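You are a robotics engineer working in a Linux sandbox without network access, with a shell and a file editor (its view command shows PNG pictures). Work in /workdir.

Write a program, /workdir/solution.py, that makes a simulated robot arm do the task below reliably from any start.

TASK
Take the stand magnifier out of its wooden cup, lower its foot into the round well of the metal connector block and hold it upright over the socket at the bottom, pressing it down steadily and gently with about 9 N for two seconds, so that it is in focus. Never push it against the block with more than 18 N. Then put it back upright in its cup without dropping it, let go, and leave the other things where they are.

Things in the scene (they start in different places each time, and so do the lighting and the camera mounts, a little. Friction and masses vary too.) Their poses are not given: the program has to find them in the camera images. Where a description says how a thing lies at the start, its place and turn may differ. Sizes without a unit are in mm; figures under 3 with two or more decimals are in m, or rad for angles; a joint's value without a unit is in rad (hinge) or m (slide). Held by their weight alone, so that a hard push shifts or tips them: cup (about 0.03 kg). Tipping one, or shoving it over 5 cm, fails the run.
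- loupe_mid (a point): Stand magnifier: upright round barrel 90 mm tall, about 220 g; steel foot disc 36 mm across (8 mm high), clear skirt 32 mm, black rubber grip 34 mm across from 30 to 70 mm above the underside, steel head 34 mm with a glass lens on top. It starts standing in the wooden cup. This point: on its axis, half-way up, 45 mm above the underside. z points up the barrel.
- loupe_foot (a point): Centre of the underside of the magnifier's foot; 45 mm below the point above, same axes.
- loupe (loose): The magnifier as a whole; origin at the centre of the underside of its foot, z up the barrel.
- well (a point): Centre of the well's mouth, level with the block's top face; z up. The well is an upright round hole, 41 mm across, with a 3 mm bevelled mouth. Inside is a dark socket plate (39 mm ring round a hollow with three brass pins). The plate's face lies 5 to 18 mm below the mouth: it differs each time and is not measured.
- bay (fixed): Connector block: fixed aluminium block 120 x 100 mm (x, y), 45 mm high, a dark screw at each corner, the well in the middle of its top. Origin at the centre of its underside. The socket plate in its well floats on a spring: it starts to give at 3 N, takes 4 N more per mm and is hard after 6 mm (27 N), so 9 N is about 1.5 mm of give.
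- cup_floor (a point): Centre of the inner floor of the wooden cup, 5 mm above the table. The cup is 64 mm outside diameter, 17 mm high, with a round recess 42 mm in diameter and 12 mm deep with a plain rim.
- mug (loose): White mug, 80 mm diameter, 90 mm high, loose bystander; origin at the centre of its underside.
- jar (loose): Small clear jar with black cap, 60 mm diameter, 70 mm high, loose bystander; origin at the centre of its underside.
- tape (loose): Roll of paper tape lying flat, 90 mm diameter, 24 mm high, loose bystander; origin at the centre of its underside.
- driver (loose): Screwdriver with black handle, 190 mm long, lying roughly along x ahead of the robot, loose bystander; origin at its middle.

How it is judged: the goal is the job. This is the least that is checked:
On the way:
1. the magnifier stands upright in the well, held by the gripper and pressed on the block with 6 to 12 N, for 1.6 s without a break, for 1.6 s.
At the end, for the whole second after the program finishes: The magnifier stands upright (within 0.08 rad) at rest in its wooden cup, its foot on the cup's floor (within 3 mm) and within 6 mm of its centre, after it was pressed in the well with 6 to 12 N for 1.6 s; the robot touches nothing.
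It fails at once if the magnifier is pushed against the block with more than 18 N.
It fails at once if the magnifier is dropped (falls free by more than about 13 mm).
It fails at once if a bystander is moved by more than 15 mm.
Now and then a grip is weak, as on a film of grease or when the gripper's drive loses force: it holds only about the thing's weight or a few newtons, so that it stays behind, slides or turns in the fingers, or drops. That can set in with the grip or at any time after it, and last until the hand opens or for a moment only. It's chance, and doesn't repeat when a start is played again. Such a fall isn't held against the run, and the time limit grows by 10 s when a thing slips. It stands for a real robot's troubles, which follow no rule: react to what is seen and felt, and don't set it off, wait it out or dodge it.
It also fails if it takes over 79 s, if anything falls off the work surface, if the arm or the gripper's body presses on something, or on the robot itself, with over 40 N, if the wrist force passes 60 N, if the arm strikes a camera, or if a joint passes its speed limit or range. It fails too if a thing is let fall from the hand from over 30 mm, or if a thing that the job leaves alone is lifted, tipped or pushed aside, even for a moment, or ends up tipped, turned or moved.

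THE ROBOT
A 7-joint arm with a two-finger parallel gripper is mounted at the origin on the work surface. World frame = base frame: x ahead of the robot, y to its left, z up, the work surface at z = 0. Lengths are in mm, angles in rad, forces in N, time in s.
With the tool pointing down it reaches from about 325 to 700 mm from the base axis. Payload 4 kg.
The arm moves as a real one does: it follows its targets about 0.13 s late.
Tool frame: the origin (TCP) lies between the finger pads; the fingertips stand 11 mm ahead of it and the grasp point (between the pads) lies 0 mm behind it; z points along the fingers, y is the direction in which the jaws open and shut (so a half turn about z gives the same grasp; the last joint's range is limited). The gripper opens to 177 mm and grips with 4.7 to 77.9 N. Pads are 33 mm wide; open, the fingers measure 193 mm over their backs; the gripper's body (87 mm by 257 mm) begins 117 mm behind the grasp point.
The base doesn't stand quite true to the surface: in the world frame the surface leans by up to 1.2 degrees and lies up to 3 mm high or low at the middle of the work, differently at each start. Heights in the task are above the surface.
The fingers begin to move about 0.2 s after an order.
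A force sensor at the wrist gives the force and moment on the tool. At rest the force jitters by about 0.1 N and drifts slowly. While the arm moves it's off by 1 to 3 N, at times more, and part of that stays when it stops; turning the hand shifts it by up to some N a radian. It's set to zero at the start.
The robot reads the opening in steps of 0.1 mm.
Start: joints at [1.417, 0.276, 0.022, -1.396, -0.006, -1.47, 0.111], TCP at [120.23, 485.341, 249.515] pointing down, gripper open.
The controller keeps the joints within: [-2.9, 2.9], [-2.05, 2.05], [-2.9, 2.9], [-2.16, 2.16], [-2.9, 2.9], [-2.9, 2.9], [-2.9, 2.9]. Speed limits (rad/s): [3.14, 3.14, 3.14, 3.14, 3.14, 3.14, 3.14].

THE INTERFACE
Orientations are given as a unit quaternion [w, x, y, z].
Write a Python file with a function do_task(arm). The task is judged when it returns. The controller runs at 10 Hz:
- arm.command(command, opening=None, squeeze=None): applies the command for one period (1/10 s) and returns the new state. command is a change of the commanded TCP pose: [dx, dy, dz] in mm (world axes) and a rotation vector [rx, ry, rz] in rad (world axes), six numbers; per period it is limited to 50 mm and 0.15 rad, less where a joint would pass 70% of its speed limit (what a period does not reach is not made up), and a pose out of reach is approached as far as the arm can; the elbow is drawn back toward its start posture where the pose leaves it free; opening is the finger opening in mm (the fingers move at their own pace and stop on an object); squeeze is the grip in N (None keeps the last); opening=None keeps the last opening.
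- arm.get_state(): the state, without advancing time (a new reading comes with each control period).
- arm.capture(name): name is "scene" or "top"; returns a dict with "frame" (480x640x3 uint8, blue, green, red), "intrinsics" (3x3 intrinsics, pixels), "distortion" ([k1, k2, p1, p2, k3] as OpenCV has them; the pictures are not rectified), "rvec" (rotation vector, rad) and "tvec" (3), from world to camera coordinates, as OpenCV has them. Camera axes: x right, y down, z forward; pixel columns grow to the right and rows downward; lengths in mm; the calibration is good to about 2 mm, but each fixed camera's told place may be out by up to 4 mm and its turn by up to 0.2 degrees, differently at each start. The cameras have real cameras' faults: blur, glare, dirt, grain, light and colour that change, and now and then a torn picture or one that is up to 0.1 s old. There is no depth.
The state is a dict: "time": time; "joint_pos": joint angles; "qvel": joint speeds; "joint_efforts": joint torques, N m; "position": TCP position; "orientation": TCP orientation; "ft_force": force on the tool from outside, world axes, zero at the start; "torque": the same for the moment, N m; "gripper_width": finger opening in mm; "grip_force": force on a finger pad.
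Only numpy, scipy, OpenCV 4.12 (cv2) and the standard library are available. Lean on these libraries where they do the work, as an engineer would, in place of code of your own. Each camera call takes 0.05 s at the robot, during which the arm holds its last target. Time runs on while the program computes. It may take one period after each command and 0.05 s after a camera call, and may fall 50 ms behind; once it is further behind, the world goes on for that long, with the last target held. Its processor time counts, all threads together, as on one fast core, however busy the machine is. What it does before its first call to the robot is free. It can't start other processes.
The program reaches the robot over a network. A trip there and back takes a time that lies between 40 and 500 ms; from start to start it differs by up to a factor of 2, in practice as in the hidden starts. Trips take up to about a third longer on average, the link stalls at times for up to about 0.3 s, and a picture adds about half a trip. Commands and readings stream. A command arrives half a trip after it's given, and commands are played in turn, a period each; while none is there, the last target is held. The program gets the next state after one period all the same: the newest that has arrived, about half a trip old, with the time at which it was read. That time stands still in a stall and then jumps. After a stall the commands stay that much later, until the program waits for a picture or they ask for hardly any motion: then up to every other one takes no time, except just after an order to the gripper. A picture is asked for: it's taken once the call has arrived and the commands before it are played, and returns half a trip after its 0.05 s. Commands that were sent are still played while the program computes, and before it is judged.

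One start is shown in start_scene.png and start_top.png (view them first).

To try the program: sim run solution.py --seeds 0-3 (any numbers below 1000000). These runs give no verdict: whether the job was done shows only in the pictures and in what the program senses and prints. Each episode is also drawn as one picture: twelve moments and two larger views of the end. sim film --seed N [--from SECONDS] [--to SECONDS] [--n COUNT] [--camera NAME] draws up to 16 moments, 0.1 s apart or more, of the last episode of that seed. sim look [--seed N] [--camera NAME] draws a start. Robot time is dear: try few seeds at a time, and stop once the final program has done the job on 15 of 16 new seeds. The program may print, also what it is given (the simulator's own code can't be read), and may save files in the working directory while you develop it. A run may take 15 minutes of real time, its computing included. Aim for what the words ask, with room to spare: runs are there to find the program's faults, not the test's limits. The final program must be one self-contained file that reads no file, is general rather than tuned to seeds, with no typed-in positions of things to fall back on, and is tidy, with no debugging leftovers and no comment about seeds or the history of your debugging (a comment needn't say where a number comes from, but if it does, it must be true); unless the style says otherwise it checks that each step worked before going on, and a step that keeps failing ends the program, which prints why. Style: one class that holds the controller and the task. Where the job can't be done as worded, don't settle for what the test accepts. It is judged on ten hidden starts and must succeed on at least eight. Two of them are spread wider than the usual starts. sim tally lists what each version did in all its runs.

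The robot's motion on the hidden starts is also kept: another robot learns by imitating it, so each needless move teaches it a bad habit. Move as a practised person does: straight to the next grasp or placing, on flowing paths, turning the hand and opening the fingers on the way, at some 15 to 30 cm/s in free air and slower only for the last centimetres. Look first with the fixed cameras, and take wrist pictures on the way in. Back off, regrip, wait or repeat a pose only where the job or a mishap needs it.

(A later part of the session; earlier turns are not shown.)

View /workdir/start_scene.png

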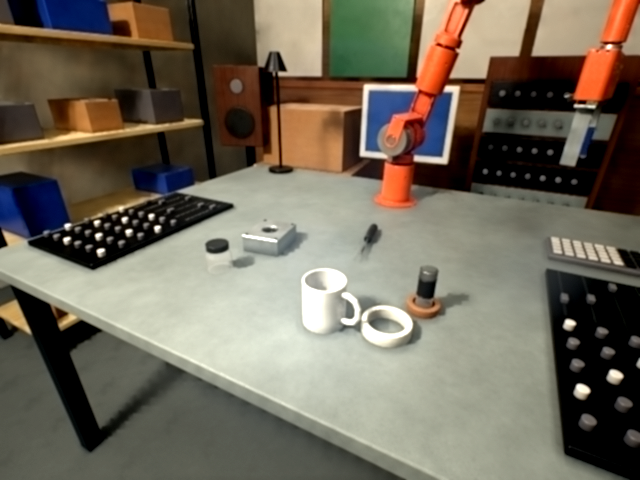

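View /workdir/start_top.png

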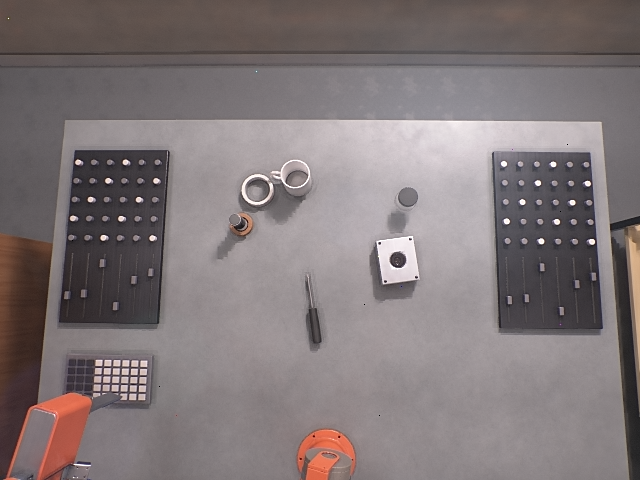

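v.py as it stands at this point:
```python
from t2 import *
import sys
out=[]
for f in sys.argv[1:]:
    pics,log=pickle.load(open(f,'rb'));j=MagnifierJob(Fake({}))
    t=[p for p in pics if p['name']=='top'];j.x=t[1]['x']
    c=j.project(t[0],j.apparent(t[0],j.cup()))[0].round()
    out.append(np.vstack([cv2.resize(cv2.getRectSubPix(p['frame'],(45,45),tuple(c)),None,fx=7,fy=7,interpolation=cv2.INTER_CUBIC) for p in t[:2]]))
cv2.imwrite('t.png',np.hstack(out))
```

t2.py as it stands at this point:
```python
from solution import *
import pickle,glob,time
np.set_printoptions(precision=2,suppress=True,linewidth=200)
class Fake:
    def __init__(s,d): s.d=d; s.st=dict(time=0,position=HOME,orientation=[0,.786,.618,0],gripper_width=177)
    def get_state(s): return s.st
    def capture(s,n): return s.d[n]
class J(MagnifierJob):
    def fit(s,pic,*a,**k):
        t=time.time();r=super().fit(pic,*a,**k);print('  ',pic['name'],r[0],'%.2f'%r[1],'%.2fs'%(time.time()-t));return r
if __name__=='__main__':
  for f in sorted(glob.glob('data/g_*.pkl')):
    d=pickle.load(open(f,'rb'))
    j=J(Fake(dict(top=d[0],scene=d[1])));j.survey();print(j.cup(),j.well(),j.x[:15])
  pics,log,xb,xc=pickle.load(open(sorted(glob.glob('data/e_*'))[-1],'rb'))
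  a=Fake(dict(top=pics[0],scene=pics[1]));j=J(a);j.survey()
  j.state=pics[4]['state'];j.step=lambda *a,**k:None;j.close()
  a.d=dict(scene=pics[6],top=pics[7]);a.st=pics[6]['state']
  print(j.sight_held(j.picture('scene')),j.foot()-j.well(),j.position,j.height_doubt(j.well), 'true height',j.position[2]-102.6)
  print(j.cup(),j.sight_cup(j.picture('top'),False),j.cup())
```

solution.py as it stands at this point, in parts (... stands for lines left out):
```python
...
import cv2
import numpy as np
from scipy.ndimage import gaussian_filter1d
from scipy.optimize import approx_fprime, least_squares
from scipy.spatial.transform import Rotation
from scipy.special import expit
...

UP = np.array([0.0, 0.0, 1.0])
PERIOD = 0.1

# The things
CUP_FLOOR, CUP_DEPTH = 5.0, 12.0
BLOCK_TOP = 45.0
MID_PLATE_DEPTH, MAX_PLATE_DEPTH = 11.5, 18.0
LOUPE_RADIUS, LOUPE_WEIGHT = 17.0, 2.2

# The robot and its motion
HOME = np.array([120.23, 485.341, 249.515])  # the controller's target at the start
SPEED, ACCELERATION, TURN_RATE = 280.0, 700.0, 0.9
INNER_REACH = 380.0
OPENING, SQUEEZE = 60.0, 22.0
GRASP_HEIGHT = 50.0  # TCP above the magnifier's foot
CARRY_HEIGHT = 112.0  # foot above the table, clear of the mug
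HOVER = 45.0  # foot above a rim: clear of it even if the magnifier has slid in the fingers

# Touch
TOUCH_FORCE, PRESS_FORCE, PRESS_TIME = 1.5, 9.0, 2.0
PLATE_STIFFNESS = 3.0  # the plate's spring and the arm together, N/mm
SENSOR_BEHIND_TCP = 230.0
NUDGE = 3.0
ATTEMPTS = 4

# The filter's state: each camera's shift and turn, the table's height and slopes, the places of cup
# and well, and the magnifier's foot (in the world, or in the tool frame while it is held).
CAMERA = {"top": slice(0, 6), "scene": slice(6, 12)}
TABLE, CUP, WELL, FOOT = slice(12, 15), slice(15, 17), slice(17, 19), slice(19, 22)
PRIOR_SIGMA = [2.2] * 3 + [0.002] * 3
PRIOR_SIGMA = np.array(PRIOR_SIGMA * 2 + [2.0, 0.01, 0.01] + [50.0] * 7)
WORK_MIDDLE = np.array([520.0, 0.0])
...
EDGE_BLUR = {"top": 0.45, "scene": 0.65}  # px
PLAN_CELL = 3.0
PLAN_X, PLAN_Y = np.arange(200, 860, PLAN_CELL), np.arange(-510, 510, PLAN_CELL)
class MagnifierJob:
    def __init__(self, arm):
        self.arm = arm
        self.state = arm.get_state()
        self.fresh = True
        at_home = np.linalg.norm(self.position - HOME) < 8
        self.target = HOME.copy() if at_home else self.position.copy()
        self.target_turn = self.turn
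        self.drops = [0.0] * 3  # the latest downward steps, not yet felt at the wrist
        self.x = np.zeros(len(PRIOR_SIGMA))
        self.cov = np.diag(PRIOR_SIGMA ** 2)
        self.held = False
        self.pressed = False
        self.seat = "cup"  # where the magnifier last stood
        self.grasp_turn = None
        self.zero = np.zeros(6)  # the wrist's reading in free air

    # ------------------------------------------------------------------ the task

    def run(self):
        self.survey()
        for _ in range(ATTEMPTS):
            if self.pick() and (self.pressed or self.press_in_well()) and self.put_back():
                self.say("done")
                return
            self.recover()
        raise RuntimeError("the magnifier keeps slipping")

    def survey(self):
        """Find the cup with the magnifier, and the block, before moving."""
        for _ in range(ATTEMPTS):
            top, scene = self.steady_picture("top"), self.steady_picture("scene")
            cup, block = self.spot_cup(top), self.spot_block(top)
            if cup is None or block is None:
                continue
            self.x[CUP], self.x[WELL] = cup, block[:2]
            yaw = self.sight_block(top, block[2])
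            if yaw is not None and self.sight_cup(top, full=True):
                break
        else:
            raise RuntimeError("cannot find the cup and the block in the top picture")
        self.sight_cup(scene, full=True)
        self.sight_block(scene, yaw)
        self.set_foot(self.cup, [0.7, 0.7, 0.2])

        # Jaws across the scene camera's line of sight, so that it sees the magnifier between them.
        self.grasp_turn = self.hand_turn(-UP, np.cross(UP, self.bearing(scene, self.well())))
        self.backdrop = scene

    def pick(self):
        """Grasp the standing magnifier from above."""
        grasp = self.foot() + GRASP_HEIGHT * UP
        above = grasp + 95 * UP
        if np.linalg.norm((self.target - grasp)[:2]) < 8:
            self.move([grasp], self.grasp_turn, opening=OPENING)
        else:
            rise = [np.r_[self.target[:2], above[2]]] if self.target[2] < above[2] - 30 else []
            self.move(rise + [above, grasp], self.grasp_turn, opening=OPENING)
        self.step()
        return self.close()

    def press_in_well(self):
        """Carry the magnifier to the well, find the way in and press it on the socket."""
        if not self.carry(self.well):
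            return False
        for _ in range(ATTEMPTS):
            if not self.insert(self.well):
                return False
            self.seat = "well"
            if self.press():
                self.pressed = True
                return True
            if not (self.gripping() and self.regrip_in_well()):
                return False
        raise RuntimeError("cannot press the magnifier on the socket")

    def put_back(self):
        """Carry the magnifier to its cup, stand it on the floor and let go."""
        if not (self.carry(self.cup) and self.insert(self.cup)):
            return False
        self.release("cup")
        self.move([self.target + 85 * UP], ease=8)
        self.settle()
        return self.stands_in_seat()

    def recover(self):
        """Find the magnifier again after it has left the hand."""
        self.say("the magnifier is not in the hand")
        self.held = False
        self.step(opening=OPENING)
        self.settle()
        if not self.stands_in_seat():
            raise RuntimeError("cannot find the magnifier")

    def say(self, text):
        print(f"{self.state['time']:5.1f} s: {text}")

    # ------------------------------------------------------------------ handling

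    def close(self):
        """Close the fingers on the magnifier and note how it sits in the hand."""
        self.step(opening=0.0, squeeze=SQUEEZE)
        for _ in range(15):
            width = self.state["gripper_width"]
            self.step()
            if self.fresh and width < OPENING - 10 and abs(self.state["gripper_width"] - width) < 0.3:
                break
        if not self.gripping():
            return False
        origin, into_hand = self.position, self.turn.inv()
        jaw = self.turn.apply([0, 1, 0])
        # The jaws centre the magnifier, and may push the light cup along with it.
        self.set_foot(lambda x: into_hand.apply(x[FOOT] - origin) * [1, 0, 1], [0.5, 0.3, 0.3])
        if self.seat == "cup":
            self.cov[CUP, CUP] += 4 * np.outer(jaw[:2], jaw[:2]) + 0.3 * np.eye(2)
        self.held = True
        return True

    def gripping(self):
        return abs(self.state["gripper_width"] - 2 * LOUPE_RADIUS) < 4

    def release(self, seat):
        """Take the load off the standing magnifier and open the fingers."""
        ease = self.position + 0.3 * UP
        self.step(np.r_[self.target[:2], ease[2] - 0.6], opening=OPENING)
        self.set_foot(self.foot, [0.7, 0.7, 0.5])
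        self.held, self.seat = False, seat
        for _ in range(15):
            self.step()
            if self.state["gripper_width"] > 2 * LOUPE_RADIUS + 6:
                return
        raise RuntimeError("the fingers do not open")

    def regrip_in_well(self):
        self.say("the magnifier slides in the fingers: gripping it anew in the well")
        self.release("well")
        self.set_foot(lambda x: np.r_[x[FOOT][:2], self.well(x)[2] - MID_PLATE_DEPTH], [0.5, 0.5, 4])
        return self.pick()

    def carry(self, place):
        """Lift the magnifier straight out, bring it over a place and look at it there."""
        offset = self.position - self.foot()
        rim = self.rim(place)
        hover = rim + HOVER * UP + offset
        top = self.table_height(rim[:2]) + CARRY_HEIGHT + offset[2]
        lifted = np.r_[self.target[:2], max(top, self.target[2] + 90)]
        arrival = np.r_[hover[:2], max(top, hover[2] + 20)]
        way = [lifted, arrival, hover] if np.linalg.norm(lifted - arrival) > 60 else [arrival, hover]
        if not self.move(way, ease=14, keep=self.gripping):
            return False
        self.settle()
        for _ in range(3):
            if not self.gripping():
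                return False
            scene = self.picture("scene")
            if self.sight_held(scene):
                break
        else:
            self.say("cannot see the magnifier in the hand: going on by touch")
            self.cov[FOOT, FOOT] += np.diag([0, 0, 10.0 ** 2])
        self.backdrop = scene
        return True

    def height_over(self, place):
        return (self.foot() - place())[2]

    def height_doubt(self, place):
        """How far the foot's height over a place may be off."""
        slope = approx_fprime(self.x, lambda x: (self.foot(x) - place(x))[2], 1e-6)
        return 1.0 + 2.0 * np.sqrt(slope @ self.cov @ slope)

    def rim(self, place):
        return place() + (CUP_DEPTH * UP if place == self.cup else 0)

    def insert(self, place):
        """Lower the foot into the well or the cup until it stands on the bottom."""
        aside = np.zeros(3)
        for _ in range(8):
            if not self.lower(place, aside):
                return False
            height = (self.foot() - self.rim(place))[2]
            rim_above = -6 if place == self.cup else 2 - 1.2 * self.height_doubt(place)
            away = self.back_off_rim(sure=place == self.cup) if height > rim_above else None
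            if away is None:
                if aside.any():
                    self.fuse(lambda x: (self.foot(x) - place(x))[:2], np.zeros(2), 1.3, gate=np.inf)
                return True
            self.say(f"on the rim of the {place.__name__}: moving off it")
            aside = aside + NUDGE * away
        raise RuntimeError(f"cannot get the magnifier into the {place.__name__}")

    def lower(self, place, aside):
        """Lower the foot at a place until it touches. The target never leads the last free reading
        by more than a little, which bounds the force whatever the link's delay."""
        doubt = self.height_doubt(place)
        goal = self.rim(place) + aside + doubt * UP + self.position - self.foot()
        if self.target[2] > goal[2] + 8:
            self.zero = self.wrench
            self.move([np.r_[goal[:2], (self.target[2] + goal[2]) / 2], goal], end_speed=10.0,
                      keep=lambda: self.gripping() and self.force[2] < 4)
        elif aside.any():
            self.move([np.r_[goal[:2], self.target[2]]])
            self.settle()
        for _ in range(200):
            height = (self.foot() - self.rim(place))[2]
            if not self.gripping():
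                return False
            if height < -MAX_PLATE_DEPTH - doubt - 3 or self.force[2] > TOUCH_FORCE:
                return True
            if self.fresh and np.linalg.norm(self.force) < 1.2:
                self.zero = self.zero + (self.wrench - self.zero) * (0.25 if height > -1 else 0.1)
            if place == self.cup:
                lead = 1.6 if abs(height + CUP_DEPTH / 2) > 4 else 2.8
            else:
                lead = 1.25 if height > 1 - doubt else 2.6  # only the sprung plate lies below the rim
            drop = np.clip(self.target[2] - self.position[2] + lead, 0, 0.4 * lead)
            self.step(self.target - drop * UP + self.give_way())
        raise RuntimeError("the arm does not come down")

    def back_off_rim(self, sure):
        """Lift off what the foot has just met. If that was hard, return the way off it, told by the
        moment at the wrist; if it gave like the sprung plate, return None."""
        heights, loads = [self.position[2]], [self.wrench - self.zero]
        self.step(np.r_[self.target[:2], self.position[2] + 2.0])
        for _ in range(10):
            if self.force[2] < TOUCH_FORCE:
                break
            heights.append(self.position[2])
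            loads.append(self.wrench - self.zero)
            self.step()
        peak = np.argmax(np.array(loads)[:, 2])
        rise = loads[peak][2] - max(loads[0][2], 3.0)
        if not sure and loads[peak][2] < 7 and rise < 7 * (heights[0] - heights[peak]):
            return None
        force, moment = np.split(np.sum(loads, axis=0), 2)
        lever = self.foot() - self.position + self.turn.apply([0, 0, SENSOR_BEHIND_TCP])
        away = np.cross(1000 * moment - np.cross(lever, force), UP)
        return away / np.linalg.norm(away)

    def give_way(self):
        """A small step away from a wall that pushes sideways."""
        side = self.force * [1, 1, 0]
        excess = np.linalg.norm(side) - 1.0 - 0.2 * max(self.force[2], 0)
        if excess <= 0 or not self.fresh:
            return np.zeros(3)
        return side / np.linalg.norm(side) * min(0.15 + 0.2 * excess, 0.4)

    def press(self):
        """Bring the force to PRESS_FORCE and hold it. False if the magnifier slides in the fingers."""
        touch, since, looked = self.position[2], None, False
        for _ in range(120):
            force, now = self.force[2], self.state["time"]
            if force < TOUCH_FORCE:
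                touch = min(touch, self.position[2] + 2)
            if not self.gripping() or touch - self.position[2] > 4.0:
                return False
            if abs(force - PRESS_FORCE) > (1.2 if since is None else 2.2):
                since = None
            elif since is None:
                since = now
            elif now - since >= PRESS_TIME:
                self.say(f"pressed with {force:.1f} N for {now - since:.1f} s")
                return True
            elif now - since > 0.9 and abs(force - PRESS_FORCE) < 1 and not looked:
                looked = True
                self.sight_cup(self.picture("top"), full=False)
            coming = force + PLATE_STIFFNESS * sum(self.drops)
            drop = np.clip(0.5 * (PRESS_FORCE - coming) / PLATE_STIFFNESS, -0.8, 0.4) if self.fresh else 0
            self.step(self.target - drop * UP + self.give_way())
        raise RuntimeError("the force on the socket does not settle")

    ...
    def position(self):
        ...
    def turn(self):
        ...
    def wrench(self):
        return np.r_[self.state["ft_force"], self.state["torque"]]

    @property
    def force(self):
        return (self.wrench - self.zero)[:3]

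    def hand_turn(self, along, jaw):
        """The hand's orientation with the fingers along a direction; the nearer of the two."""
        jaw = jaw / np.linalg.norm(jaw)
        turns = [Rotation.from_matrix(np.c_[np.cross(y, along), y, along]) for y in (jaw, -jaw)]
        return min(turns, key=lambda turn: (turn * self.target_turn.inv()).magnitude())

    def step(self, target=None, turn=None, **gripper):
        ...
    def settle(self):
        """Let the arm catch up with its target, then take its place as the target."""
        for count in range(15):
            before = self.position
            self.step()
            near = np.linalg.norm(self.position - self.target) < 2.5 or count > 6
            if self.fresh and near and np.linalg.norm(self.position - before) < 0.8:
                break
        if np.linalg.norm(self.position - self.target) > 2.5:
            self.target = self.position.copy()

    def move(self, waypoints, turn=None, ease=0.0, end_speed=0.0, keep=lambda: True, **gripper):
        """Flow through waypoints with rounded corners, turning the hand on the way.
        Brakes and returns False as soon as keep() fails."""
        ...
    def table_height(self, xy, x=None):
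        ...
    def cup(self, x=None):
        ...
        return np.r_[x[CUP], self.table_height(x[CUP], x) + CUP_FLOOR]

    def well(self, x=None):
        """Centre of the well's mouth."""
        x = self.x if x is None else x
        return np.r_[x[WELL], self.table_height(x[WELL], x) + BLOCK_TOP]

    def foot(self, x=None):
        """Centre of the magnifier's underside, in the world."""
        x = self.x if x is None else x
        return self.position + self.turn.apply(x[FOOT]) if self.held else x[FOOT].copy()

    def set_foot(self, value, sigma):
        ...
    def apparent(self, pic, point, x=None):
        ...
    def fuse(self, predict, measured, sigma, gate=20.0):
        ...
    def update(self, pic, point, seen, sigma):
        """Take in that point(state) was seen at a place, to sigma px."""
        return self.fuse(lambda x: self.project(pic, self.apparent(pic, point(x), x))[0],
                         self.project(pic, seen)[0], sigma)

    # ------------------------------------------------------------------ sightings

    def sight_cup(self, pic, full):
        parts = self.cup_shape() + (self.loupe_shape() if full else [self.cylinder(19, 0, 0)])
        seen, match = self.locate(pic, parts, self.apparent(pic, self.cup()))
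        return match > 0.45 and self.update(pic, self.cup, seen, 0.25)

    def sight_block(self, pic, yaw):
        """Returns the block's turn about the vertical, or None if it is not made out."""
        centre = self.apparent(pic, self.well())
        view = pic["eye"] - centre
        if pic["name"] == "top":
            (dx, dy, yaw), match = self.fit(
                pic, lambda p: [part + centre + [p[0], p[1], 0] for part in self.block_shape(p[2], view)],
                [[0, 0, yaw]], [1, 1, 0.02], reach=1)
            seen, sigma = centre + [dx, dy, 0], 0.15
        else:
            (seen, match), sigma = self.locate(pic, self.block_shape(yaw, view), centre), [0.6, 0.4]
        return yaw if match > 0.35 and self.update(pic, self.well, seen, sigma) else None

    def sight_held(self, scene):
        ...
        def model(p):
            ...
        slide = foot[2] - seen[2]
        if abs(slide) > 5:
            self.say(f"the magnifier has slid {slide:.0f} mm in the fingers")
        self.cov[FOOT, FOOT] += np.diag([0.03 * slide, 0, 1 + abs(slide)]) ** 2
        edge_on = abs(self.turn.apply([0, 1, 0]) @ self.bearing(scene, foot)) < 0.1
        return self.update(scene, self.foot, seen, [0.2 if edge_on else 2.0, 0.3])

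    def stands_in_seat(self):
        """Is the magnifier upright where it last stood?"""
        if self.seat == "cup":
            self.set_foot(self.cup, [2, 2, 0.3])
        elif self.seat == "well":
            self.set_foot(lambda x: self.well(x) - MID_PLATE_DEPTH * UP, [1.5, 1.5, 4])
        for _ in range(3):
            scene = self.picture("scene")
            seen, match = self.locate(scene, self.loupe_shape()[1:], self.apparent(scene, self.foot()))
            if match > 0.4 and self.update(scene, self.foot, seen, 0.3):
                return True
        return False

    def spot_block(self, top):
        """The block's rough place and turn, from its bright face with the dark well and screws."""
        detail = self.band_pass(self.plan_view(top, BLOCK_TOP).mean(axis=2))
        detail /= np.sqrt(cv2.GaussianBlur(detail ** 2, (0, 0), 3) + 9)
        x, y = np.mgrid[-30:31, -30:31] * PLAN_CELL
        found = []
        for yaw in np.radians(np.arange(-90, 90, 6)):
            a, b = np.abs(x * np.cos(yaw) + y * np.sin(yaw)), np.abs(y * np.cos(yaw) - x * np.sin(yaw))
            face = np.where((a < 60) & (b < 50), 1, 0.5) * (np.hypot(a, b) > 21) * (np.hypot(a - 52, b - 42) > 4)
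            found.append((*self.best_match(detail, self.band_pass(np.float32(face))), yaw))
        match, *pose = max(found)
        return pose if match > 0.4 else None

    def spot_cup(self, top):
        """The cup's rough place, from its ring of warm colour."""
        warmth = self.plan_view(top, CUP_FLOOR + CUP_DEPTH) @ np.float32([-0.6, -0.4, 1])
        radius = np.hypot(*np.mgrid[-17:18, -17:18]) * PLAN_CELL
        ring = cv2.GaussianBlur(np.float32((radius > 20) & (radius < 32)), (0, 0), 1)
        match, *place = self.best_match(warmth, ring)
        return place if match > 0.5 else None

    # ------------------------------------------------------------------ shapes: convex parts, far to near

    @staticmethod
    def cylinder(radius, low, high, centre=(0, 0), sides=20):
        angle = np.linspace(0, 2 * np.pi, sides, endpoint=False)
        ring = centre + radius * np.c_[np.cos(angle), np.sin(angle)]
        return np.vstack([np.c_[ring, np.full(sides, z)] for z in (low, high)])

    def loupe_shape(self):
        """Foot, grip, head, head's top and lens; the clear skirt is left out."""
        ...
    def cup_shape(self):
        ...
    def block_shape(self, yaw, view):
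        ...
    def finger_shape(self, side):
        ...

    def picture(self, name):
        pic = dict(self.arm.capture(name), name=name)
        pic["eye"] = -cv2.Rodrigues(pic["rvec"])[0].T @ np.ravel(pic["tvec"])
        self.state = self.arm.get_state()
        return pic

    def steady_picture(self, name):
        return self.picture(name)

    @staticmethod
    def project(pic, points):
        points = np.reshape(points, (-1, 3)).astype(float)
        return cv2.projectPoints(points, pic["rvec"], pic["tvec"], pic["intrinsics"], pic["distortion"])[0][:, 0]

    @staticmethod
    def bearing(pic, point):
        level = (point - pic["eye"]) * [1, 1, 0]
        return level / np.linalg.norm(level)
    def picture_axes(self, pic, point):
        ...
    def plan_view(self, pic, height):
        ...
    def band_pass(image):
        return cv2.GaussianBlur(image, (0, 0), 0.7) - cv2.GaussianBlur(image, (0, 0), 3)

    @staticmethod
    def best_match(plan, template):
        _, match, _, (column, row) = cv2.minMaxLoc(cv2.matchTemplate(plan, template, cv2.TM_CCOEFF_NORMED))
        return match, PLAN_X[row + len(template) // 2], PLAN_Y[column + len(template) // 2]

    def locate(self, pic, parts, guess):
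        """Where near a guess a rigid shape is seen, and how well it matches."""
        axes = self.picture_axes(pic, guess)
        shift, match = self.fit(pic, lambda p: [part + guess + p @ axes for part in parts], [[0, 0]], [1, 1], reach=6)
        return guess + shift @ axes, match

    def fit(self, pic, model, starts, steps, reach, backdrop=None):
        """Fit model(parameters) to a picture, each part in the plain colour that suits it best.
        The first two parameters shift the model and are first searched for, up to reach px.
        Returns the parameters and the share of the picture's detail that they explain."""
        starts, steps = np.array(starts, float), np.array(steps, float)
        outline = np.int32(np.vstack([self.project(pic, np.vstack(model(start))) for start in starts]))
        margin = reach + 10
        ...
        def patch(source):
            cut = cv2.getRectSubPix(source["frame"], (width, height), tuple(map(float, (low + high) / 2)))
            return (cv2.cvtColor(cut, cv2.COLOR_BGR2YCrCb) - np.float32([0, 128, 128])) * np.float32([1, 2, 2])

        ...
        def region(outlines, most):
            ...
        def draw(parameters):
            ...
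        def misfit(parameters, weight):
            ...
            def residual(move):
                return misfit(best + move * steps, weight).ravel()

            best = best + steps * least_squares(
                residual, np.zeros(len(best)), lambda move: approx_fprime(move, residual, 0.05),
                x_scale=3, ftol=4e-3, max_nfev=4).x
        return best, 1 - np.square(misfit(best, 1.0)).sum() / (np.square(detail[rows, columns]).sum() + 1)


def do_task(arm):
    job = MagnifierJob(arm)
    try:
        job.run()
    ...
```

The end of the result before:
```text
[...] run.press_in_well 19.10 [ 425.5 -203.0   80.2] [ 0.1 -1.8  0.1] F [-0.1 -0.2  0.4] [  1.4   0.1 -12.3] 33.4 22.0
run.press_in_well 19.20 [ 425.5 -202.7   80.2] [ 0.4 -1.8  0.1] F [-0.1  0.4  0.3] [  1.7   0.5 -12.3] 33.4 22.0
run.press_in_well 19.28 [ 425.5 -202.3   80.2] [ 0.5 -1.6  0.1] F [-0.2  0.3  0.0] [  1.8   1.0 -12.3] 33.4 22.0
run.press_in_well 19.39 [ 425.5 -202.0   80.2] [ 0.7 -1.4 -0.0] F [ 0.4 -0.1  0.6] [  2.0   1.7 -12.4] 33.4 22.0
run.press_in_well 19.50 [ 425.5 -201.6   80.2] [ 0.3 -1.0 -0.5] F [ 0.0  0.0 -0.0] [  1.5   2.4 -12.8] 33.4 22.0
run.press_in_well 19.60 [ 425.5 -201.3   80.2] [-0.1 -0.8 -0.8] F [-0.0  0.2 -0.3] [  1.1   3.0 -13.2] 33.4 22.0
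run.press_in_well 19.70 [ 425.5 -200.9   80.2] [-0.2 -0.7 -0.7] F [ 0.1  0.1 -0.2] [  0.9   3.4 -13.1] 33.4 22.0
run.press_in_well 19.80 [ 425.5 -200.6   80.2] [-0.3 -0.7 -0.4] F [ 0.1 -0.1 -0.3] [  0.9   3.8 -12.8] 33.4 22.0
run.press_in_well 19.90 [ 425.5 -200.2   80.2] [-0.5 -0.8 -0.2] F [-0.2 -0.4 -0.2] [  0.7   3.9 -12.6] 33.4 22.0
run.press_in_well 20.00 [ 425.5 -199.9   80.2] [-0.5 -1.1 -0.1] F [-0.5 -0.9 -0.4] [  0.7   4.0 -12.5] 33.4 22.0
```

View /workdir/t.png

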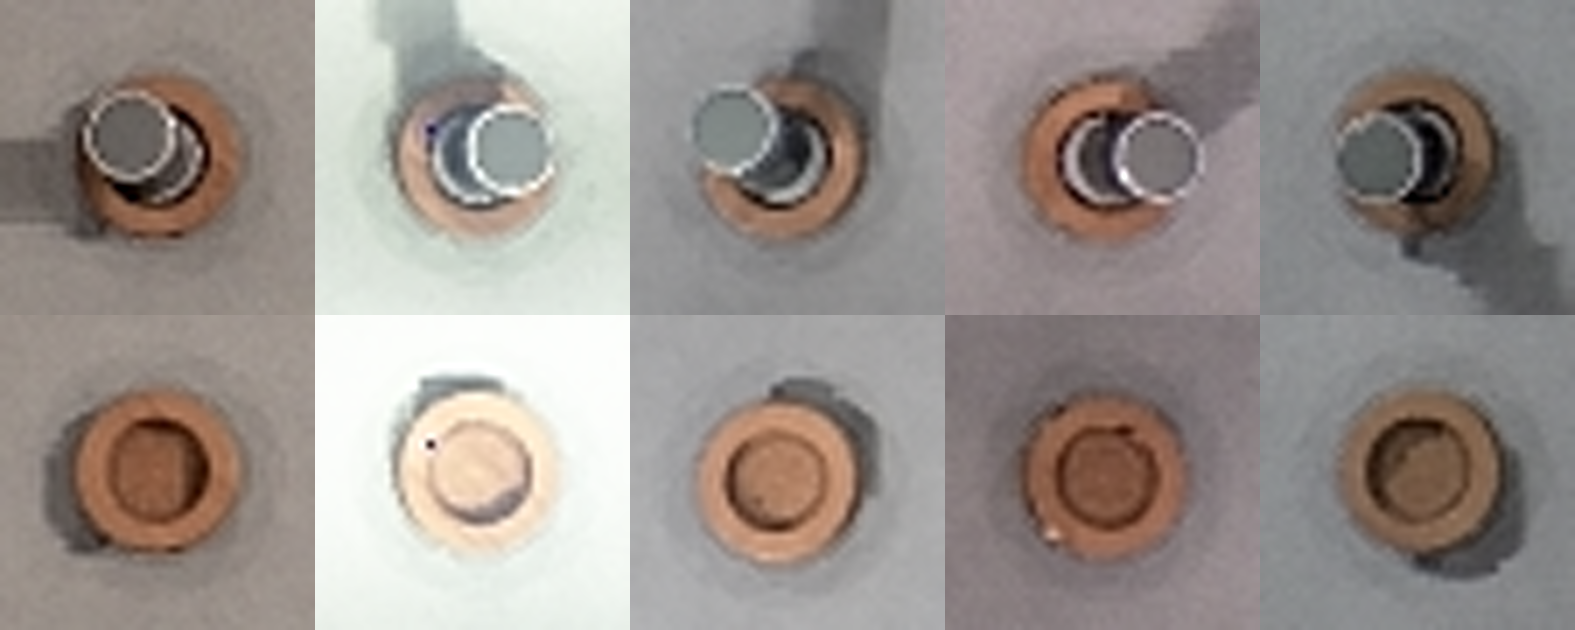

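```bash
cd /workdir; cat > v.py <<'E'
import cv2,numpy as np,pickle,glob
def bp(f): g=np.float32(f.mean(2)); return cv2.GaussianBlur(g,(0,0),1)-cv2.GaussianBlur(g,(0,0),3)
n=0
for f in sorted(glob.glob('data/*.pkl')):
    d=pickle.load(open(f,'rb'));d=d if f[5]=='g' else d[0]
    for nm in (0,1):
        P=[p for p in d if (p['distortion'][0]!=0)==nm]
        for k,p in enumerate(P[1:]):
            a,b=bp(P[0]['frame']).reshape(30,16,640),bp(p['frame']).reshape(30,16,640)
            sc=np.array([(a*np.roll(b,s,2)).sum((1,2)) for s in range(-20,21)]);sh=sc.argmax(0)-20;n+=1
            if sh.any(): print(f,nm,k,sh)
print(n)
cv2.imwrite('t.png',cv2.resize(cv2.imread('looks/scene_25.png'),None,fx=2,fy=2))
E
python3 v.py
```

View /workdir/t.png

```text
data/e_1799217022672746729.pkl 1 0 [  0   0   0   0   0   0   0   0   0   0   0   0   0   0   0   0   0   0
   0   0   0   0   0   0   0   0 -12   0  20  17]
data/e_1799217022672746729.pkl 1 2 [  0   0   0   0   0   0   0   0   0   0   0   0   0   0   0   0   0   0
   0   0   0   0   0   0   0   0 -12   0   0   0]
data/e_1799217022672746729.pkl 1 3 [  0   0   0   0   0   0   0   0   0   0   0   0   0   0   0   0   0   0
   0   0   0   0   0   0   0  19 -12   0   0   0]
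data/e_1799217022672746729.pkl 1 4 [  0   0   0   0   0   0   0   0   0   0   0   0   0   0   0   0   0   0
   0   0   0   0   0   0   0   0 -12   0   0   0]
data/g_1799216463977408059.pkl 0 1 [ 0  0  0  0  0  0  0  0  0  0  0  0  0  0  0  0  0  0  0  0  0  0  0  0
  0  0  0  0  0 -1]
data/g_1799216464038621132.pkl 1 0 [ 0  0  0 -1  0 -1  0  0  0  0  0  0  0  0  0  0  0  0  0  0  0  0  0  0
  0  0  0  0  0  0]
data/g_1799216464038621132.pkl 1 1 [ 0  0  0  0  0 -1  0  0  0  0  0  0  0  0  0  0  0  0  0  0  0  0  0  0
  0  0  0  0  0  0]
data/r_398_190.pkl 1 0 [ 0  0  0  0  0  0  0  0  0  0  0  0  0  0  0  0  0  0  0  0  0  0  0  0
  0  0  0  0  0 19]
data/r_460_-223.pkl 0 0 [1 0 0 0 0 0 0 0 0 0 0 0 0 0 0 0 0 0 0 0 0 0 0 0 0 0 0 0 0 0]
data/r_460_-223.pkl 1 0 [ 0  0  0  0  0  0  0  0  0  0  0  0  0  0  0  0  0  0  0  0  0  0  0  0
  0  0 -7  0  0  0]
data/r_594_133.pkl 1 0 [  1   0   2   1   0  -1  -3   0   0   0   0   0   0   0   0   0   0   0
   0   0   0   0   0   0   0   0   0   0 -11   0]
data/r_594_283.pkl 0 2 [ 0  0  0  0  0  0  0  0  0  0  0  0  0  0  0  0  0 -1  0  0  0  0  0  0
  0  0  0  0  0  0]
data/r_594_283.pkl 1 0 [  0   0   0   0   0   0   0   0   0   0   0   0   0   0   0   0   0   0
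   0   0   0   0   0   0   0   0   0  -6  -9 -12]
data/r_597_284.pkl 0 2 [ 0  0  0  0  0  0  0  0  0  0  0  0  0  0  0  0  0 -1  0  0  0  0  0  0
  0  0  0  0  0  0]
data/r_597_284.pkl 1 0 [  0   0   0   0   0   0   0   0   0   0   0   0   0   0   0   0   0   0
   0   0   0   0   0   0   0   0   0  -6  -9 -12]
data/r_627_-127.pkl 1 0 [ 0  0  1  1  0  0 -1  0  0  0  0  0  0  0  0  0  0  0  0  0  0  0  0  0
  0  0  0  0  0  0]
66
```

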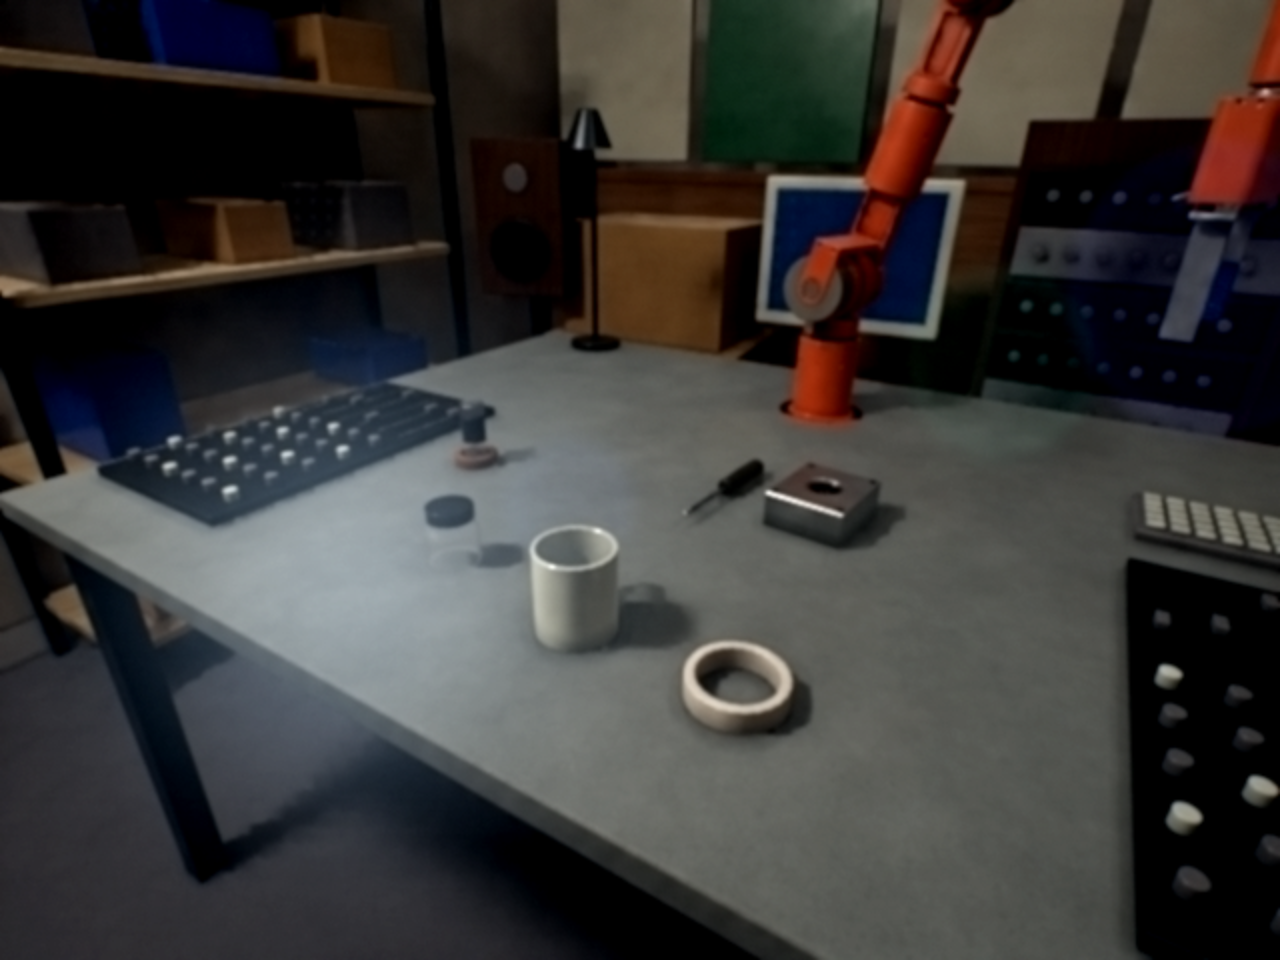

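```bash
cd /workdir; cp solution.py s_v1.py; python3 - <<'E'
s=open('solution.py').read()
def rep(a,b,new):
    global s
    i=s.index(a);j=s.index(b,i);s=s[:i]+new+s[j:]
def sub(a,b):
    global s
    assert a in s,a
    s=s.replace(a,b)
rep("        self.held = False\n        self.pressed","    def say(",'''        self.zero = np.zeros(6)  # the wrist's reading in free air
        self.held = False
        self.pressed = False
        self.seat = self.cup  # where the magnifier last stood
        self.plate_depth = None
        self.spot_xy = None  # where the magnifier was found on the table
        self.grasp_turn = None
        self.first_top = self.backdrop = None  # earlier pictures, to tell what has changed

    # ------------------------------------------------------------------ the task

    def run(self):
        self.survey()
        for _ in range(ATTEMPTS):
            if self.pick() and (self.pressed or self.press_in_well()) and self.put_back():
                break
            self.recover()
            if self.pressed and self.seat == self.cup:
                break
        else:
            raise RuntimeError("the magnifier keeps slipping")
        self.say("the magnifier is back in its cup")

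    def survey(self):
        """Find the cup with the magnifier, and the block, before moving."""
        for _ in range(ATTEMPTS):
            top = self.steady_picture("top")
            cup, block = self.spot_cup(top), self.spot_block(top)
            if cup is None or block is None:
                continue
            self.x[CUP], self.x[WELL] = cup, block[:2]
            yaw = self.sight_block(top, block[2])
            if yaw is not None and self.sight_cup(top, full=True):
                break
        else:
            raise RuntimeError("cannot find the cup and the block in the top picture")
        scene = self.steady_picture("scene")
        self.sight_cup(scene, full=True)
        self.sight_block(scene, yaw)
        self.set_foot(self.cup, [0.7, 0.7, 0.2])
        self.first_top, self.backdrop = top, scene
        # Jaws across the scene camera's line of sight, so that it sees the magnifier between them.
        self.grasp_turn = self.hand_turn(-UP, np.cross(UP, self.bearing(scene, self.well())), self.well())

    def pick(self):
        """Grasp the standing magnifier from above."""
        grasp = self.foot() + GRASP_HEIGHT * UP
        way = [grasp] if np.linalg.norm((self.target - grasp)[:2]) < 8 else [grasp + 95 * UP, grasp]
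        self.move(way, self.grasp_turn, opening=OPENING)
        self.step()
        return self.close()

    def press_in_well(self):
        """Carry the magnifier to the well, find the way in and press it on the socket."""
        if not (self.carry(self.well) and self.insert(self.well)):
            return False
        self.seat = self.well
        self.plate_depth = np.clip(-self.over_rim(self.well), *PLATE_DEPTHS)
        for _ in range(ATTEMPTS):
            if self.press():
                self.pressed = True
                return True
            if not self.gripping():
                return False
            self.say("the magnifier slides in the fingers: gripping it anew in the well")
            self.release()
            self.set_foot(lambda x: np.r_[x[FOOT][:2], self.well(x)[2] - self.plate_depth], [0.3, 0.3, 2])
            if not self.pick():
                return False
        raise RuntimeError("cannot press the magnifier on the socket")

    def put_back(self):
        """Carry the magnifier to its cup, stand it on the floor and let go."""
        if not (self.carry(self.cup) and self.insert(self.cup)):
            return False
        self.seat = self.cup
        self.release()
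        self.move([self.target + 75 * UP], ease=5)
        self.settle()
        return self.stands_in(self.cup, "scene")

    def recover(self):
        """Find the magnifier after it has left the hand, and see to it that it stands."""
        self.say("looking for the magnifier")
        self.held = False
        self.step(opening=OPENING)
        self.move([np.r_[self.target[:2], max(self.target[2], self.well()[2] + 110)]])
        if self.stands_in(self.seat, "scene"):
            return
        side = np.copysign(1, self.target[1])
        aside = np.array([240.0, 420.0 * side, 230.0])
        self.move([aside], self.hand_turn(-UP, np.cross(UP, aside), aside))
        self.settle()
        for _ in range(ATTEMPTS):
            top = self.picture("top")
            cup = self.spot_cup(top, near=self.cup())
            if cup is not None:
                self.x[CUP] = cup
                self.cov[CUP, CUP] += 5.0 ** 2 * np.eye(2)
            for place in (self.cup, self.well):
                if self.stands_in(place, "top"):
                    return
            self.sight_cup(top, full=False)
            if self.find_on_table(top):
                return
        raise RuntimeError("cannot find the magnifier standing, or lying still on the table")

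    def find_on_table(self, top):
        """Look for the magnifier on the table, and stand it up if it lies."""
        found = [(*self.fit_loose(top, guess, lying), lying) for guess in self.spot_new(top) for lying in (False, True)]
        match, centre, axis, lying = max(found, key=lambda each: each[0])
        if match < 0.45:
            return False
        match, later, axis = self.fit_loose(self.picture("top"), centre, lying)
        if match < 0.45 or np.linalg.norm(later - centre) > 3:
            return False
        self.say(f"it {'lies' if lying else 'stands'} on the table")
        self.spot_xy, self.seat = later[:2], self.spot
        self.set_foot(lambda x: self.spot(x) + (LOUPE_RADIUS * UP - LOUPE_MIDDLE * axis) * lying, [15, 15, 0.5])
        self.update(top, lambda x: self.foot(x) + LOUPE_MIDDLE * axis, later, 0.3)
        if lying:
            self.stand_up(axis)
        return True

    def stand_up(self, axis):
        """Grasp the lying magnifier with the hand leaning over its head, turn it upright and set it down."""
        outward = np.r_[self.spot_xy, 0] / np.linalg.norm(self.spot_xy)
        lean = np.radians(45 - 15 * max(axis @ outward, 0))  # less where the wrist would be out of reach
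        along, jaw = -np.cos(lean) * UP - np.sin(lean) * axis, np.cross(axis, UP)
        grasp = self.foot() + GRASP_HEIGHT * axis + 6 * UP
        self.move([grasp + 130 * UP, grasp + 30 * UP], self.hand_turn(along, jaw, grasp))
        self.settle()
        if np.linalg.norm(self.position - grasp - 30 * UP) > 6:
            raise RuntimeError("the magnifier lies out of reach")
        self.zero = self.wrench
        self.move([grasp], ease=np.inf, keep=lambda: np.linalg.norm(self.force) < 6)
        self.settle()
        if not self.close():
            raise RuntimeError("cannot grasp the lying magnifier")

        # Once upright the wrist is on the side of the foot; swing it round if that is away from the base.
        beyond = np.arctan2(np.cross(axis, outward)[2], axis @ outward)
        swing = beyond - np.clip(beyond, -np.pi / 2, np.pi / 2)
        upright = Rotation.from_rotvec(swing * UP) * Rotation.from_rotvec(np.pi / 2 * jaw) * self.target_turn
        hover = self.spot() + 25 * UP - upright.apply(self.x[FOOT])
        self.move([self.target + 50 * UP], ease=5)
        self.move([hover + 20 * UP, hover], upright, keep=self.gripping)
        self.settle()
        if not self.lower(self.spot, np.zeros(3)):
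            raise RuntimeError("lost the magnifier while standing it up")
        self.release()
        self.set_foot(lambda x: np.r_[x[FOOT][:2], self.spot(x)[2]], [1, 1, 0.5])
        self.move([self.target + 100 * UP], ease=5)
        self.move([self.foot() + (GRASP_HEIGHT + 95) * UP], self.grasp_turn)
        self.settle()

''')
sub('if self.seat == "cup":\n            self.cov','if self.seat == self.cup:\n            self.cov')
rep("    def release(","    def height_doubt",'''    def release(self):
        """Stop pushing on the standing magnifier and open the fingers."""
        self.step(np.r_[self.target[:2], self.position[2]], opening=OPENING)
        self.set_foot(self.foot, [0.7, 0.7, 0.5])
        self.held = False
        for _ in range(15):
            self.step()
            if self.state["gripper_width"] > 2 * LOUPE_RADIUS + 6:
                return
        raise RuntimeError("the fingers do not open")

    def carry(self, place):
        """Lift the magnifier straight out, bring it over a place and look at it there."""
        offset = self.position - self.foot()
        hover = self.rim(place) + HOVER * UP + offset
        level = self.table_height(hover[:2]) + CARRY_HEIGHT + offset[2]
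        lifted = np.r_[self.target[:2], max(level, self.target[2] + 90)]
        if not self.move([lifted, np.r_[hover[:2], level], hover], ease=14, keep=self.gripping):
            return False
        self.settle()
        self.look_at_hand()
        return self.gripping()

    def look_at_hand(self):
        for _ in range(3):
            scene = self.picture("scene")
            if not self.gripping():
                return
            if self.sight_held(scene):
                self.backdrop = self.backdrop if self.pressed or self.backdrop["time"] > self.picked_at else scene
                return
        self.say("cannot see the magnifier in the hand: going on by touch")
        self.cov[FOOT, FOOT] += np.diag([0, 0, 5.0 ** 2])

    def over_rim(self, place):
        return (self.foot() - self.rim(place))[2]

''')
sub('''self.backdrop = self.backdrop if self.pressed or self.backdrop["time"] > self.picked_at else scene
                return''','''return''')
sub('''            if self.sight_held(scene):
''','''            if self.sight_held(scene):
''')
sub('''self.sight_cup(self.picture("top"), full=False)
''','''self.sight_cup(self.picture("top"), full=False)
                self.backdrop = self.picture("scene")
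''')
rep("    def insert(","    def give_way",'''    def insert(self, place):
        """Lower the foot into the well or the cup until it stands on the bottom."""
        aside = np.zeros(3)
        for attempt in range(8):
            if not self.lower(place, aside):
                return False
            height, doubt = self.over_rim(place), self.height_doubt(place)
            inside = height < (-CUP_DEPTH / 2 if place == self.cup else 1 - doubt)
            away = None if inside else self.back_off(hard=place == self.cup or height > doubt - 5)
            if away is None:
                if aside.any():
                    self.fuse(lambda x: (self.foot(x) - place(x))[:2], np.zeros(2), 1.3, gate=np.inf)
                return True
            if attempt or abs(height) > 3:  # the magnifier may have slid in the fingers
                before = self.over_rim(place)
                self.look_at_hand()
                height += self.over_rim(place) - before
            if abs(height) < doubt + 1:
                self.say(f"on the rim of the {place.__name__}: moving off it")
                aside = aside + NUDGE * away
        raise RuntimeError(f"cannot get the magnifier into the {place.__name__}")

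    def lower(self, place, aside):
        """Lower the foot at a place until it touches; False if the magnifier is lost. The target never
        leads the last free reading by much, which bounds the force whatever the link's delay."""
        doubt = self.height_doubt(place)
        goal = self.rim(place) + aside + doubt * UP + self.position - self.foot()
        self.zero = self.wrench
        if self.target[2] > goal[2] + 8:
            self.move([np.r_[goal[:2], (self.target[2] + goal[2]) / 2], goal], end_speed=10.0,
                      keep=lambda: self.gripping() and self.force[2] < 4)
        elif aside.any():
            self.move([np.r_[goal[:2], self.target[2]]])
            self.settle()
        for _ in range(200):
            if not self.gripping():
                return False
            height, lag = self.over_rim(place), self.position[2] - self.target[2]
            braking = lag > 3.5
            if self.force[2] > TOUCH_FORCE + 2 * braking or height < -PLATE_DEPTHS[1] - doubt:
                return True
            if self.fresh and not braking and (height > 1 or np.linalg.norm(self.force) < 1.2):
                self.zero = self.zero + (self.wrench - self.zero) * (0.25 if height > -1 else 0.1)
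            if place == self.cup:
                lead = 1.8 if abs(height + CUP_DEPTH / 2) > 4.5 else 3.0
            else:
                lead = 1.25 if height > 1 - doubt else 2.6  # only the sprung plate lies below the rim
            drop = np.clip(lead - lag, 0, 0.4 * lead)
            self.step(self.target - drop * UP + self.give_way() * (height < 0))
        raise RuntimeError("the arm does not come down")

    def back_off(self, hard):
        """Lift off what the foot has just met and return the way off it, told by the moment at the wrist.
        Unless it is known to be hard, return None if it gave like the sprung plate."""
        heights, loads = [self.position[2]], [self.wrench - self.zero]
        self.step(np.r_[self.target[:2], self.position[2] + 4.0])
        for _ in range(15):
            if self.force[2] < TOUCH_FORCE:
                break
            heights.append(self.position[2])
            loads.append(self.wrench - self.zero)
            self.step()
        self.settle()
        peak = np.argmax(np.array(loads)[:, 2])
        rise = loads[peak][2] - max(loads[0][2], 3.0)
        if not hard and loads[peak][2] < 7 and rise < 7 * (heights[0] - heights[peak]):
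            return None
        force, moment = np.split(np.sum(loads, axis=0), 2)
        lever = self.foot() - self.position + self.turn.apply([0, 0, SENSOR_BEHIND_TCP])
        away = np.cross(1000 * moment - np.cross(lever, force), UP)
        return away / np.linalg.norm(away)

''')
sub('''                touch = min(touch, self.position[2] + 2)
            if not self.gripping() or touch - self.position[2] > 4.0:
''','''                touch = self.position[2]
            too_deep = self.over_rim(self.well) < -PLATE_DEPTHS[1] - 8
            if not self.gripping() or touch - self.position[2] > 3.8 or too_deep:
''')
sub('''            coming = force + PLATE_STIFFNESS * sum(self.drops)
            drop = np.clip(0.5 * (PRESS_FORCE - coming) / PLATE_STIFFNESS, -0.8, 0.4) if self.fresh else 0
''','''            drop = np.clip(0.2 * (PRESS_FORCE - force) - 0.4 * sum(self.drops), -0.8, 0.4) * self.fresh
''')
sub("PLATE_STIFFNESS = 3.0  # the plate's spring and the arm together, N/mm\n","")
sub("MID_PLATE_DEPTH, MAX_PLATE_DEPTH = 11.5, 18.0","PLATE_DEPTHS = (5.0, 18.0)")
sub("LOUPE_RADIUS, LOUPE_WEIGHT = 17.0, 2.2","LOUPE_RADIUS, LOUPE_MIDDLE = 17.0, 45.0")
sub("self.plate_depth = None","self.plate_depth = np.mean(PLATE_DEPTHS)")
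rep("    def hand_turn","    def step(",'''    @staticmethod
    def hand_turn(along, jaw, where):
        """The hand's orientation with the fingers along a direction. Of the two that are half a turn
        apart, the one that keeps the last joint nearer the middle of its range."""
        jaw = jaw / np.linalg.norm(jaw) * np.copysign(1, jaw @ np.cross(where, UP))
        return Rotation.from_matrix(np.c_[np.cross(jaw, along), jaw, along])

''')
sub('''            self.target = self.position.copy()

    def move''','''            self.target = self.position.copy()
        if (self.turn * self.target_turn.inv()).magnitude() > 0.05:
            self.target_turn = self.turn

    def move''')
sub('''    def foot(self, x=None):''','''    def spot(self, x=None):
        """The place on the table where the magnifier was found."""
        return np.r_[self.spot_xy, self.table_height(self.spot_xy, x)]

    def foot(self, x=None):''')
rep("    def sight_cup","    def sight_block",'''    def sight_cup(self, pic, full):
        parts = self.cup_shape() + (self.loupe_shape() if full else [self.cylinder(19, 0, 0)])
        # The empty cup is told by its colour, for shadows fall in and beside it.
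        seen, match = self.locate(pic, parts, self.apparent(pic, self.cup()), colour=2 if full else 6)
        return match > 0.45 and self.update(pic, self.cup, seen, 0.25)

''')
rep("    def stands_in_seat","    def spot_block",'''    def stands_in(self, place, camera):
        """Is the magnifier seen standing upright at a place? If so, it is noted there."""
        if place == self.cup:
            self.set_foot(self.cup, [2, 2, 0.3])
        elif place == self.well:
            self.set_foot(lambda x: self.well(x) - self.plate_depth * UP, [1.5, 1.5, 4])
        else:
            self.set_foot(self.spot, [3, 3, 0.3])
        for _ in range(2):
            pic = self.picture(camera)
            seen, match = self.locate(pic, self.loupe_shape()[1:], self.apparent(pic, self.foot()), reach=3)
            if match > 0.5 and self.update(pic, self.foot, seen, 0.4):
                self.seat = place
                return True
        return False

    def fit_loose(self, top, guess, lying):
        """Fit the magnifier, lying or standing on the table: the match, its middle and its axis."""
        middle = np.r_[guess[:2], self.table_height(guess[:2]) + (LOUPE_RADIUS if lying else LOUPE_MIDDLE)]
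        middle = top["eye"] + (guess - top["eye"]) * (middle - top["eye"])[2] / (guess - top["eye"])[2]
        parts = [self.cylinder(18, 0, 8)] + self.loupe_shape()[1:3 if lying else None]

        def pose(p):
            return middle + [p[0], p[1], 0], Rotation.from_euler("yz", [np.pi / 2, p[2]] if lying else [0, 0])

        def model(p):
            centre, turn = pose(p)
            return [centre + turn.apply(part - LOUPE_MIDDLE * UP) for part in parts]

        starts = [[0, 0, yaw] for yaw in np.radians(np.arange(0, 360, 15))] if lying else [[0, 0]]
        found, match = self.fit(top, model, starts, [1, 1, 0.03][:len(starts[0])], reach=5, backdrop=self.first_top)
        centre, turn = pose(found)
        return match, centre, turn.apply(UP)

    def spot_new(self, top):
        """The likeliest few places within reach where something dark has appeared."""
        before, now = (np.log(self.plan_view(pic, LOUPE_RADIUS).max(axis=2) + 20) for pic in (self.first_top, top))
        darker = cv2.GaussianBlur(before - now, (0, 0), 3) - cv2.GaussianBlur(before - now, (0, 0), 12)
        x, y = np.meshgrid(PLAN_X, PLAN_Y, indexing="ij")
        peaks = (darker == cv2.dilate(darker, np.ones((21, 21)))) & (np.hypot(x, y) > 300) & (np.hypot(x, y) < 780)
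        return [np.array([x[peaks][i], y[peaks][i], LOUPE_RADIUS]) for i in np.argsort(-darker[peaks])[:3]]

''')
rep("    def spot_cup","    # ------------------------------------------------------------------ shapes",'''    def spot_cup(self, top, near=None):
        """The cup's rough place, from its ring of warm colour."""
        warmth = self.plan_view(top, CUP_FLOOR + CUP_DEPTH) @ np.float32([-0.6, -0.4, 1])
        radius = np.hypot(*np.mgrid[-17:18, -17:18]) * PLAN_CELL
        ring = cv2.GaussianBlur(np.float32((radius > 20) & (radius < 32)), (0, 0), 1)
        match, *place = self.best_match(warmth, ring)
        return place if match > 0.5 and (near is None or np.linalg.norm(place - near[:2]) < 60) else None

''')
rep("    def steady_picture","    @staticmethod\n    def project",'''    def steady_picture(self, name):
        """The median of three pictures, which is rid of a torn one."""
        pics = [self.picture(name) for _ in range(3)]
        a, b, c = (pic["frame"] for pic in pics)
        return dict(pics[0], frame=np.clip(a, np.minimum(b, c), np.maximum(b, c)))

''')
rep("    def locate(","    def fit(",'''    def locate(self, pic, parts, guess, reach=6, colour=2):
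        """Where near a guess a rigid shape is seen, and how well it matches."""
        axes = self.picture_axes(pic, guess)
        shift, match = self.fit(pic, lambda p: [part + guess + p @ axes for part in parts], [[0, 0]], [1, 1],
                                reach, colour=colour)
        return guess + shift @ axes, match

''')
sub("reach, backdrop=None):","reach, backdrop=None, colour=2):")
sub("np.float32([1, 2, 2])","np.float32([1, colour, colour])")
sub('''        return best, 1 - np.square(misfit(best, 1.0)).sum() / (np.square(detail[rows, columns]).sum() + 1)''',
'''        news = detail[rows, columns]
        if backdrop is not None:
            old = self.band_pass(patch(backdrop))[rows, columns]
            news = news - old @ np.linalg.lstsq(old, news, rcond=None)[0]
        return best, 1 - np.square(misfit(best, 1.0)).sum() / (np.square(news).sum() + 1)''')
open('solution.py','w').write(s)
E
cat > t3.py <<'E'
from t2 import *
for f in sorted(glob.glob('data/r_*')):
    pics,log=pickle.load(open(f,'rb'));j=MagnifierJob(Fake({}))
    def m(p,x,place,dz=0):
        j.x=x;return j.locate(p,j.loupe_shape()[1:],j.apparent(p,place()-dz*UP),reach=3)[1]
    T=[p for p in pics if p['name']=='top'];S=[p for p in pics if p['name']=='scene'];x=S[1]['x']
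    print(f,'present: top %.2f scene %.2f %.2f | absent cup: top %.2f scene %.2f  well: top %.2f scene %.2f'%(m(T[0],x,j.cup),m(S[0],x,j.cup),m(S[-1],x,j.cup),m(T[1],x,j.cup),m(S[1],x,j.cup),m(T[0],x,j.well,11),m(S[0],x,j.well,11)),end=' ')
    j.x=T[1]['x'];parts=j.cup_shape()+[j.cylinder(19,0,0)];g=j.apparent(T[1],j.cup())
    print([(str((r[0]-g)[:2]),round(float(r[1]),2)) for r in (j.locate(T[1],parts,g,colour=c) for c in (2,6,20))],end=' ')
    j.backdrop=S[0];p=S[1];j.x,j.cov,j.held,j.state=p['x'].copy(),p['cov'].copy(),True,p['state'];fit=j.fit
    j.fit=lambda *a,**k:(r:=fit(*a,**k),print('held %.2f'%r[1]))[0];j.sight_held(p)
E
OMP_NUM_THREADS=1 python3 t3.py
```

```text
data/r_398_190.pkl present: top 0.50 scene 0.82 0.79 | absent cup: top 0.44 scene 0.17  well: top 0.78 scene 0.12 [('[-0.5  -3.04]', 0.65), ('[-0.09 -2.78]', 0.83), ('[ 0.13 -2.61]', 0.92)] held 0.69
data/r_460_-223.pkl present: top 0.42 scene 0.81 0.81 | absent cup: top 0.37 scene 0.18  well: top 0.50 scene 0.16 [('[ 0.06 -0.26]', 0.47), ('[-0.32 -0.15]', 0.64), ('[-0.64 -0.04]', 0.76)] held 0.82
data/r_474_-324.pkl present: top 0.51 scene 0.71 0.75 | absent cup: top 0.24 scene 0.16  well: top 0.84 scene 0.16 [('[-1.39  1.45]', 0.81), ('[-1.28  1.61]', 0.92), ('[-1.25  1.7 ]', 0.95)] held 0.73
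data/r_478_-273.pkl present: top 0.68 scene 0.85 0.84 | absent cup: top 0.34 scene 0.16  well: top 0.66 scene 0.14 [('[-0.05  1.03]', 0.8), ('[-0.04  0.98]', 0.88), ('[0.01 0.85]', 0.94)] held 0.68
data/r_537_239.pkl present: top 0.51 scene 0.78 0.74 | absent cup: top 0.29 scene 0.17  well: top 0.63 scene 0.18 [('[-0.7  -0.14]', 0.7), ('[-0.63 -0.33]', 0.83), ('[-0.57 -0.51]', 0.9)] held 0.75
data/r_561_138.pkl present: top 0.34 scene 0.71 0.69 | absent cup: top 0.60 scene 0.19  well: top 0.82 scene 0.05 [('[ 0.32 -0.8 ]', 0.62), ('[ 0.21 -0.73]', 0.85), ('[ 0.16 -0.7 ]', 0.93)] held 0.79
data/r_594_133.pkl present: top 0.53 scene 0.69 0.69 | absent cup: top 0.44 scene 0.15  well: top 0.71 scene 0.11 [('[-0.44  0.43]', 0.72), ('[-0.39  0.65]', 0.83), ('[-0.33  0.79]', 0.88)] held 0.70
data/r_594_283.pkl present: top 0.52 scene 0.71 0.75 | absent cup: top 0.20 scene 0.15  well: top 0.81 scene 0.11 [('[-3.81  1.69]', 0.68), ('[-4.    1.69]', 0.86), ('[-4.07  1.7 ]', 0.94)] held 0.78
data/r_597_284.pkl present: top 0.52 scene 0.70 0.73 | absent cup: top 0.17 scene 0.15  well: top 0.81 scene 0.05 [('[-2.31  1.51]', 0.71), ('[-2.49  1.57]', 0.87), ('[-2.58  1.6 ]', 0.94)] held 0.75
data/r_627_-127.pkl present: top 0.40 scene 0.83 0.79 | absent cup: top 0.51 scene 0.16  well: top 0.63 scene 0.11 [('[-1.65  0.37]', 0.73), ('[-1.64  0.39]', 0.86), ('[-1.66  0.39]', 0.91)] held 0.54
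```

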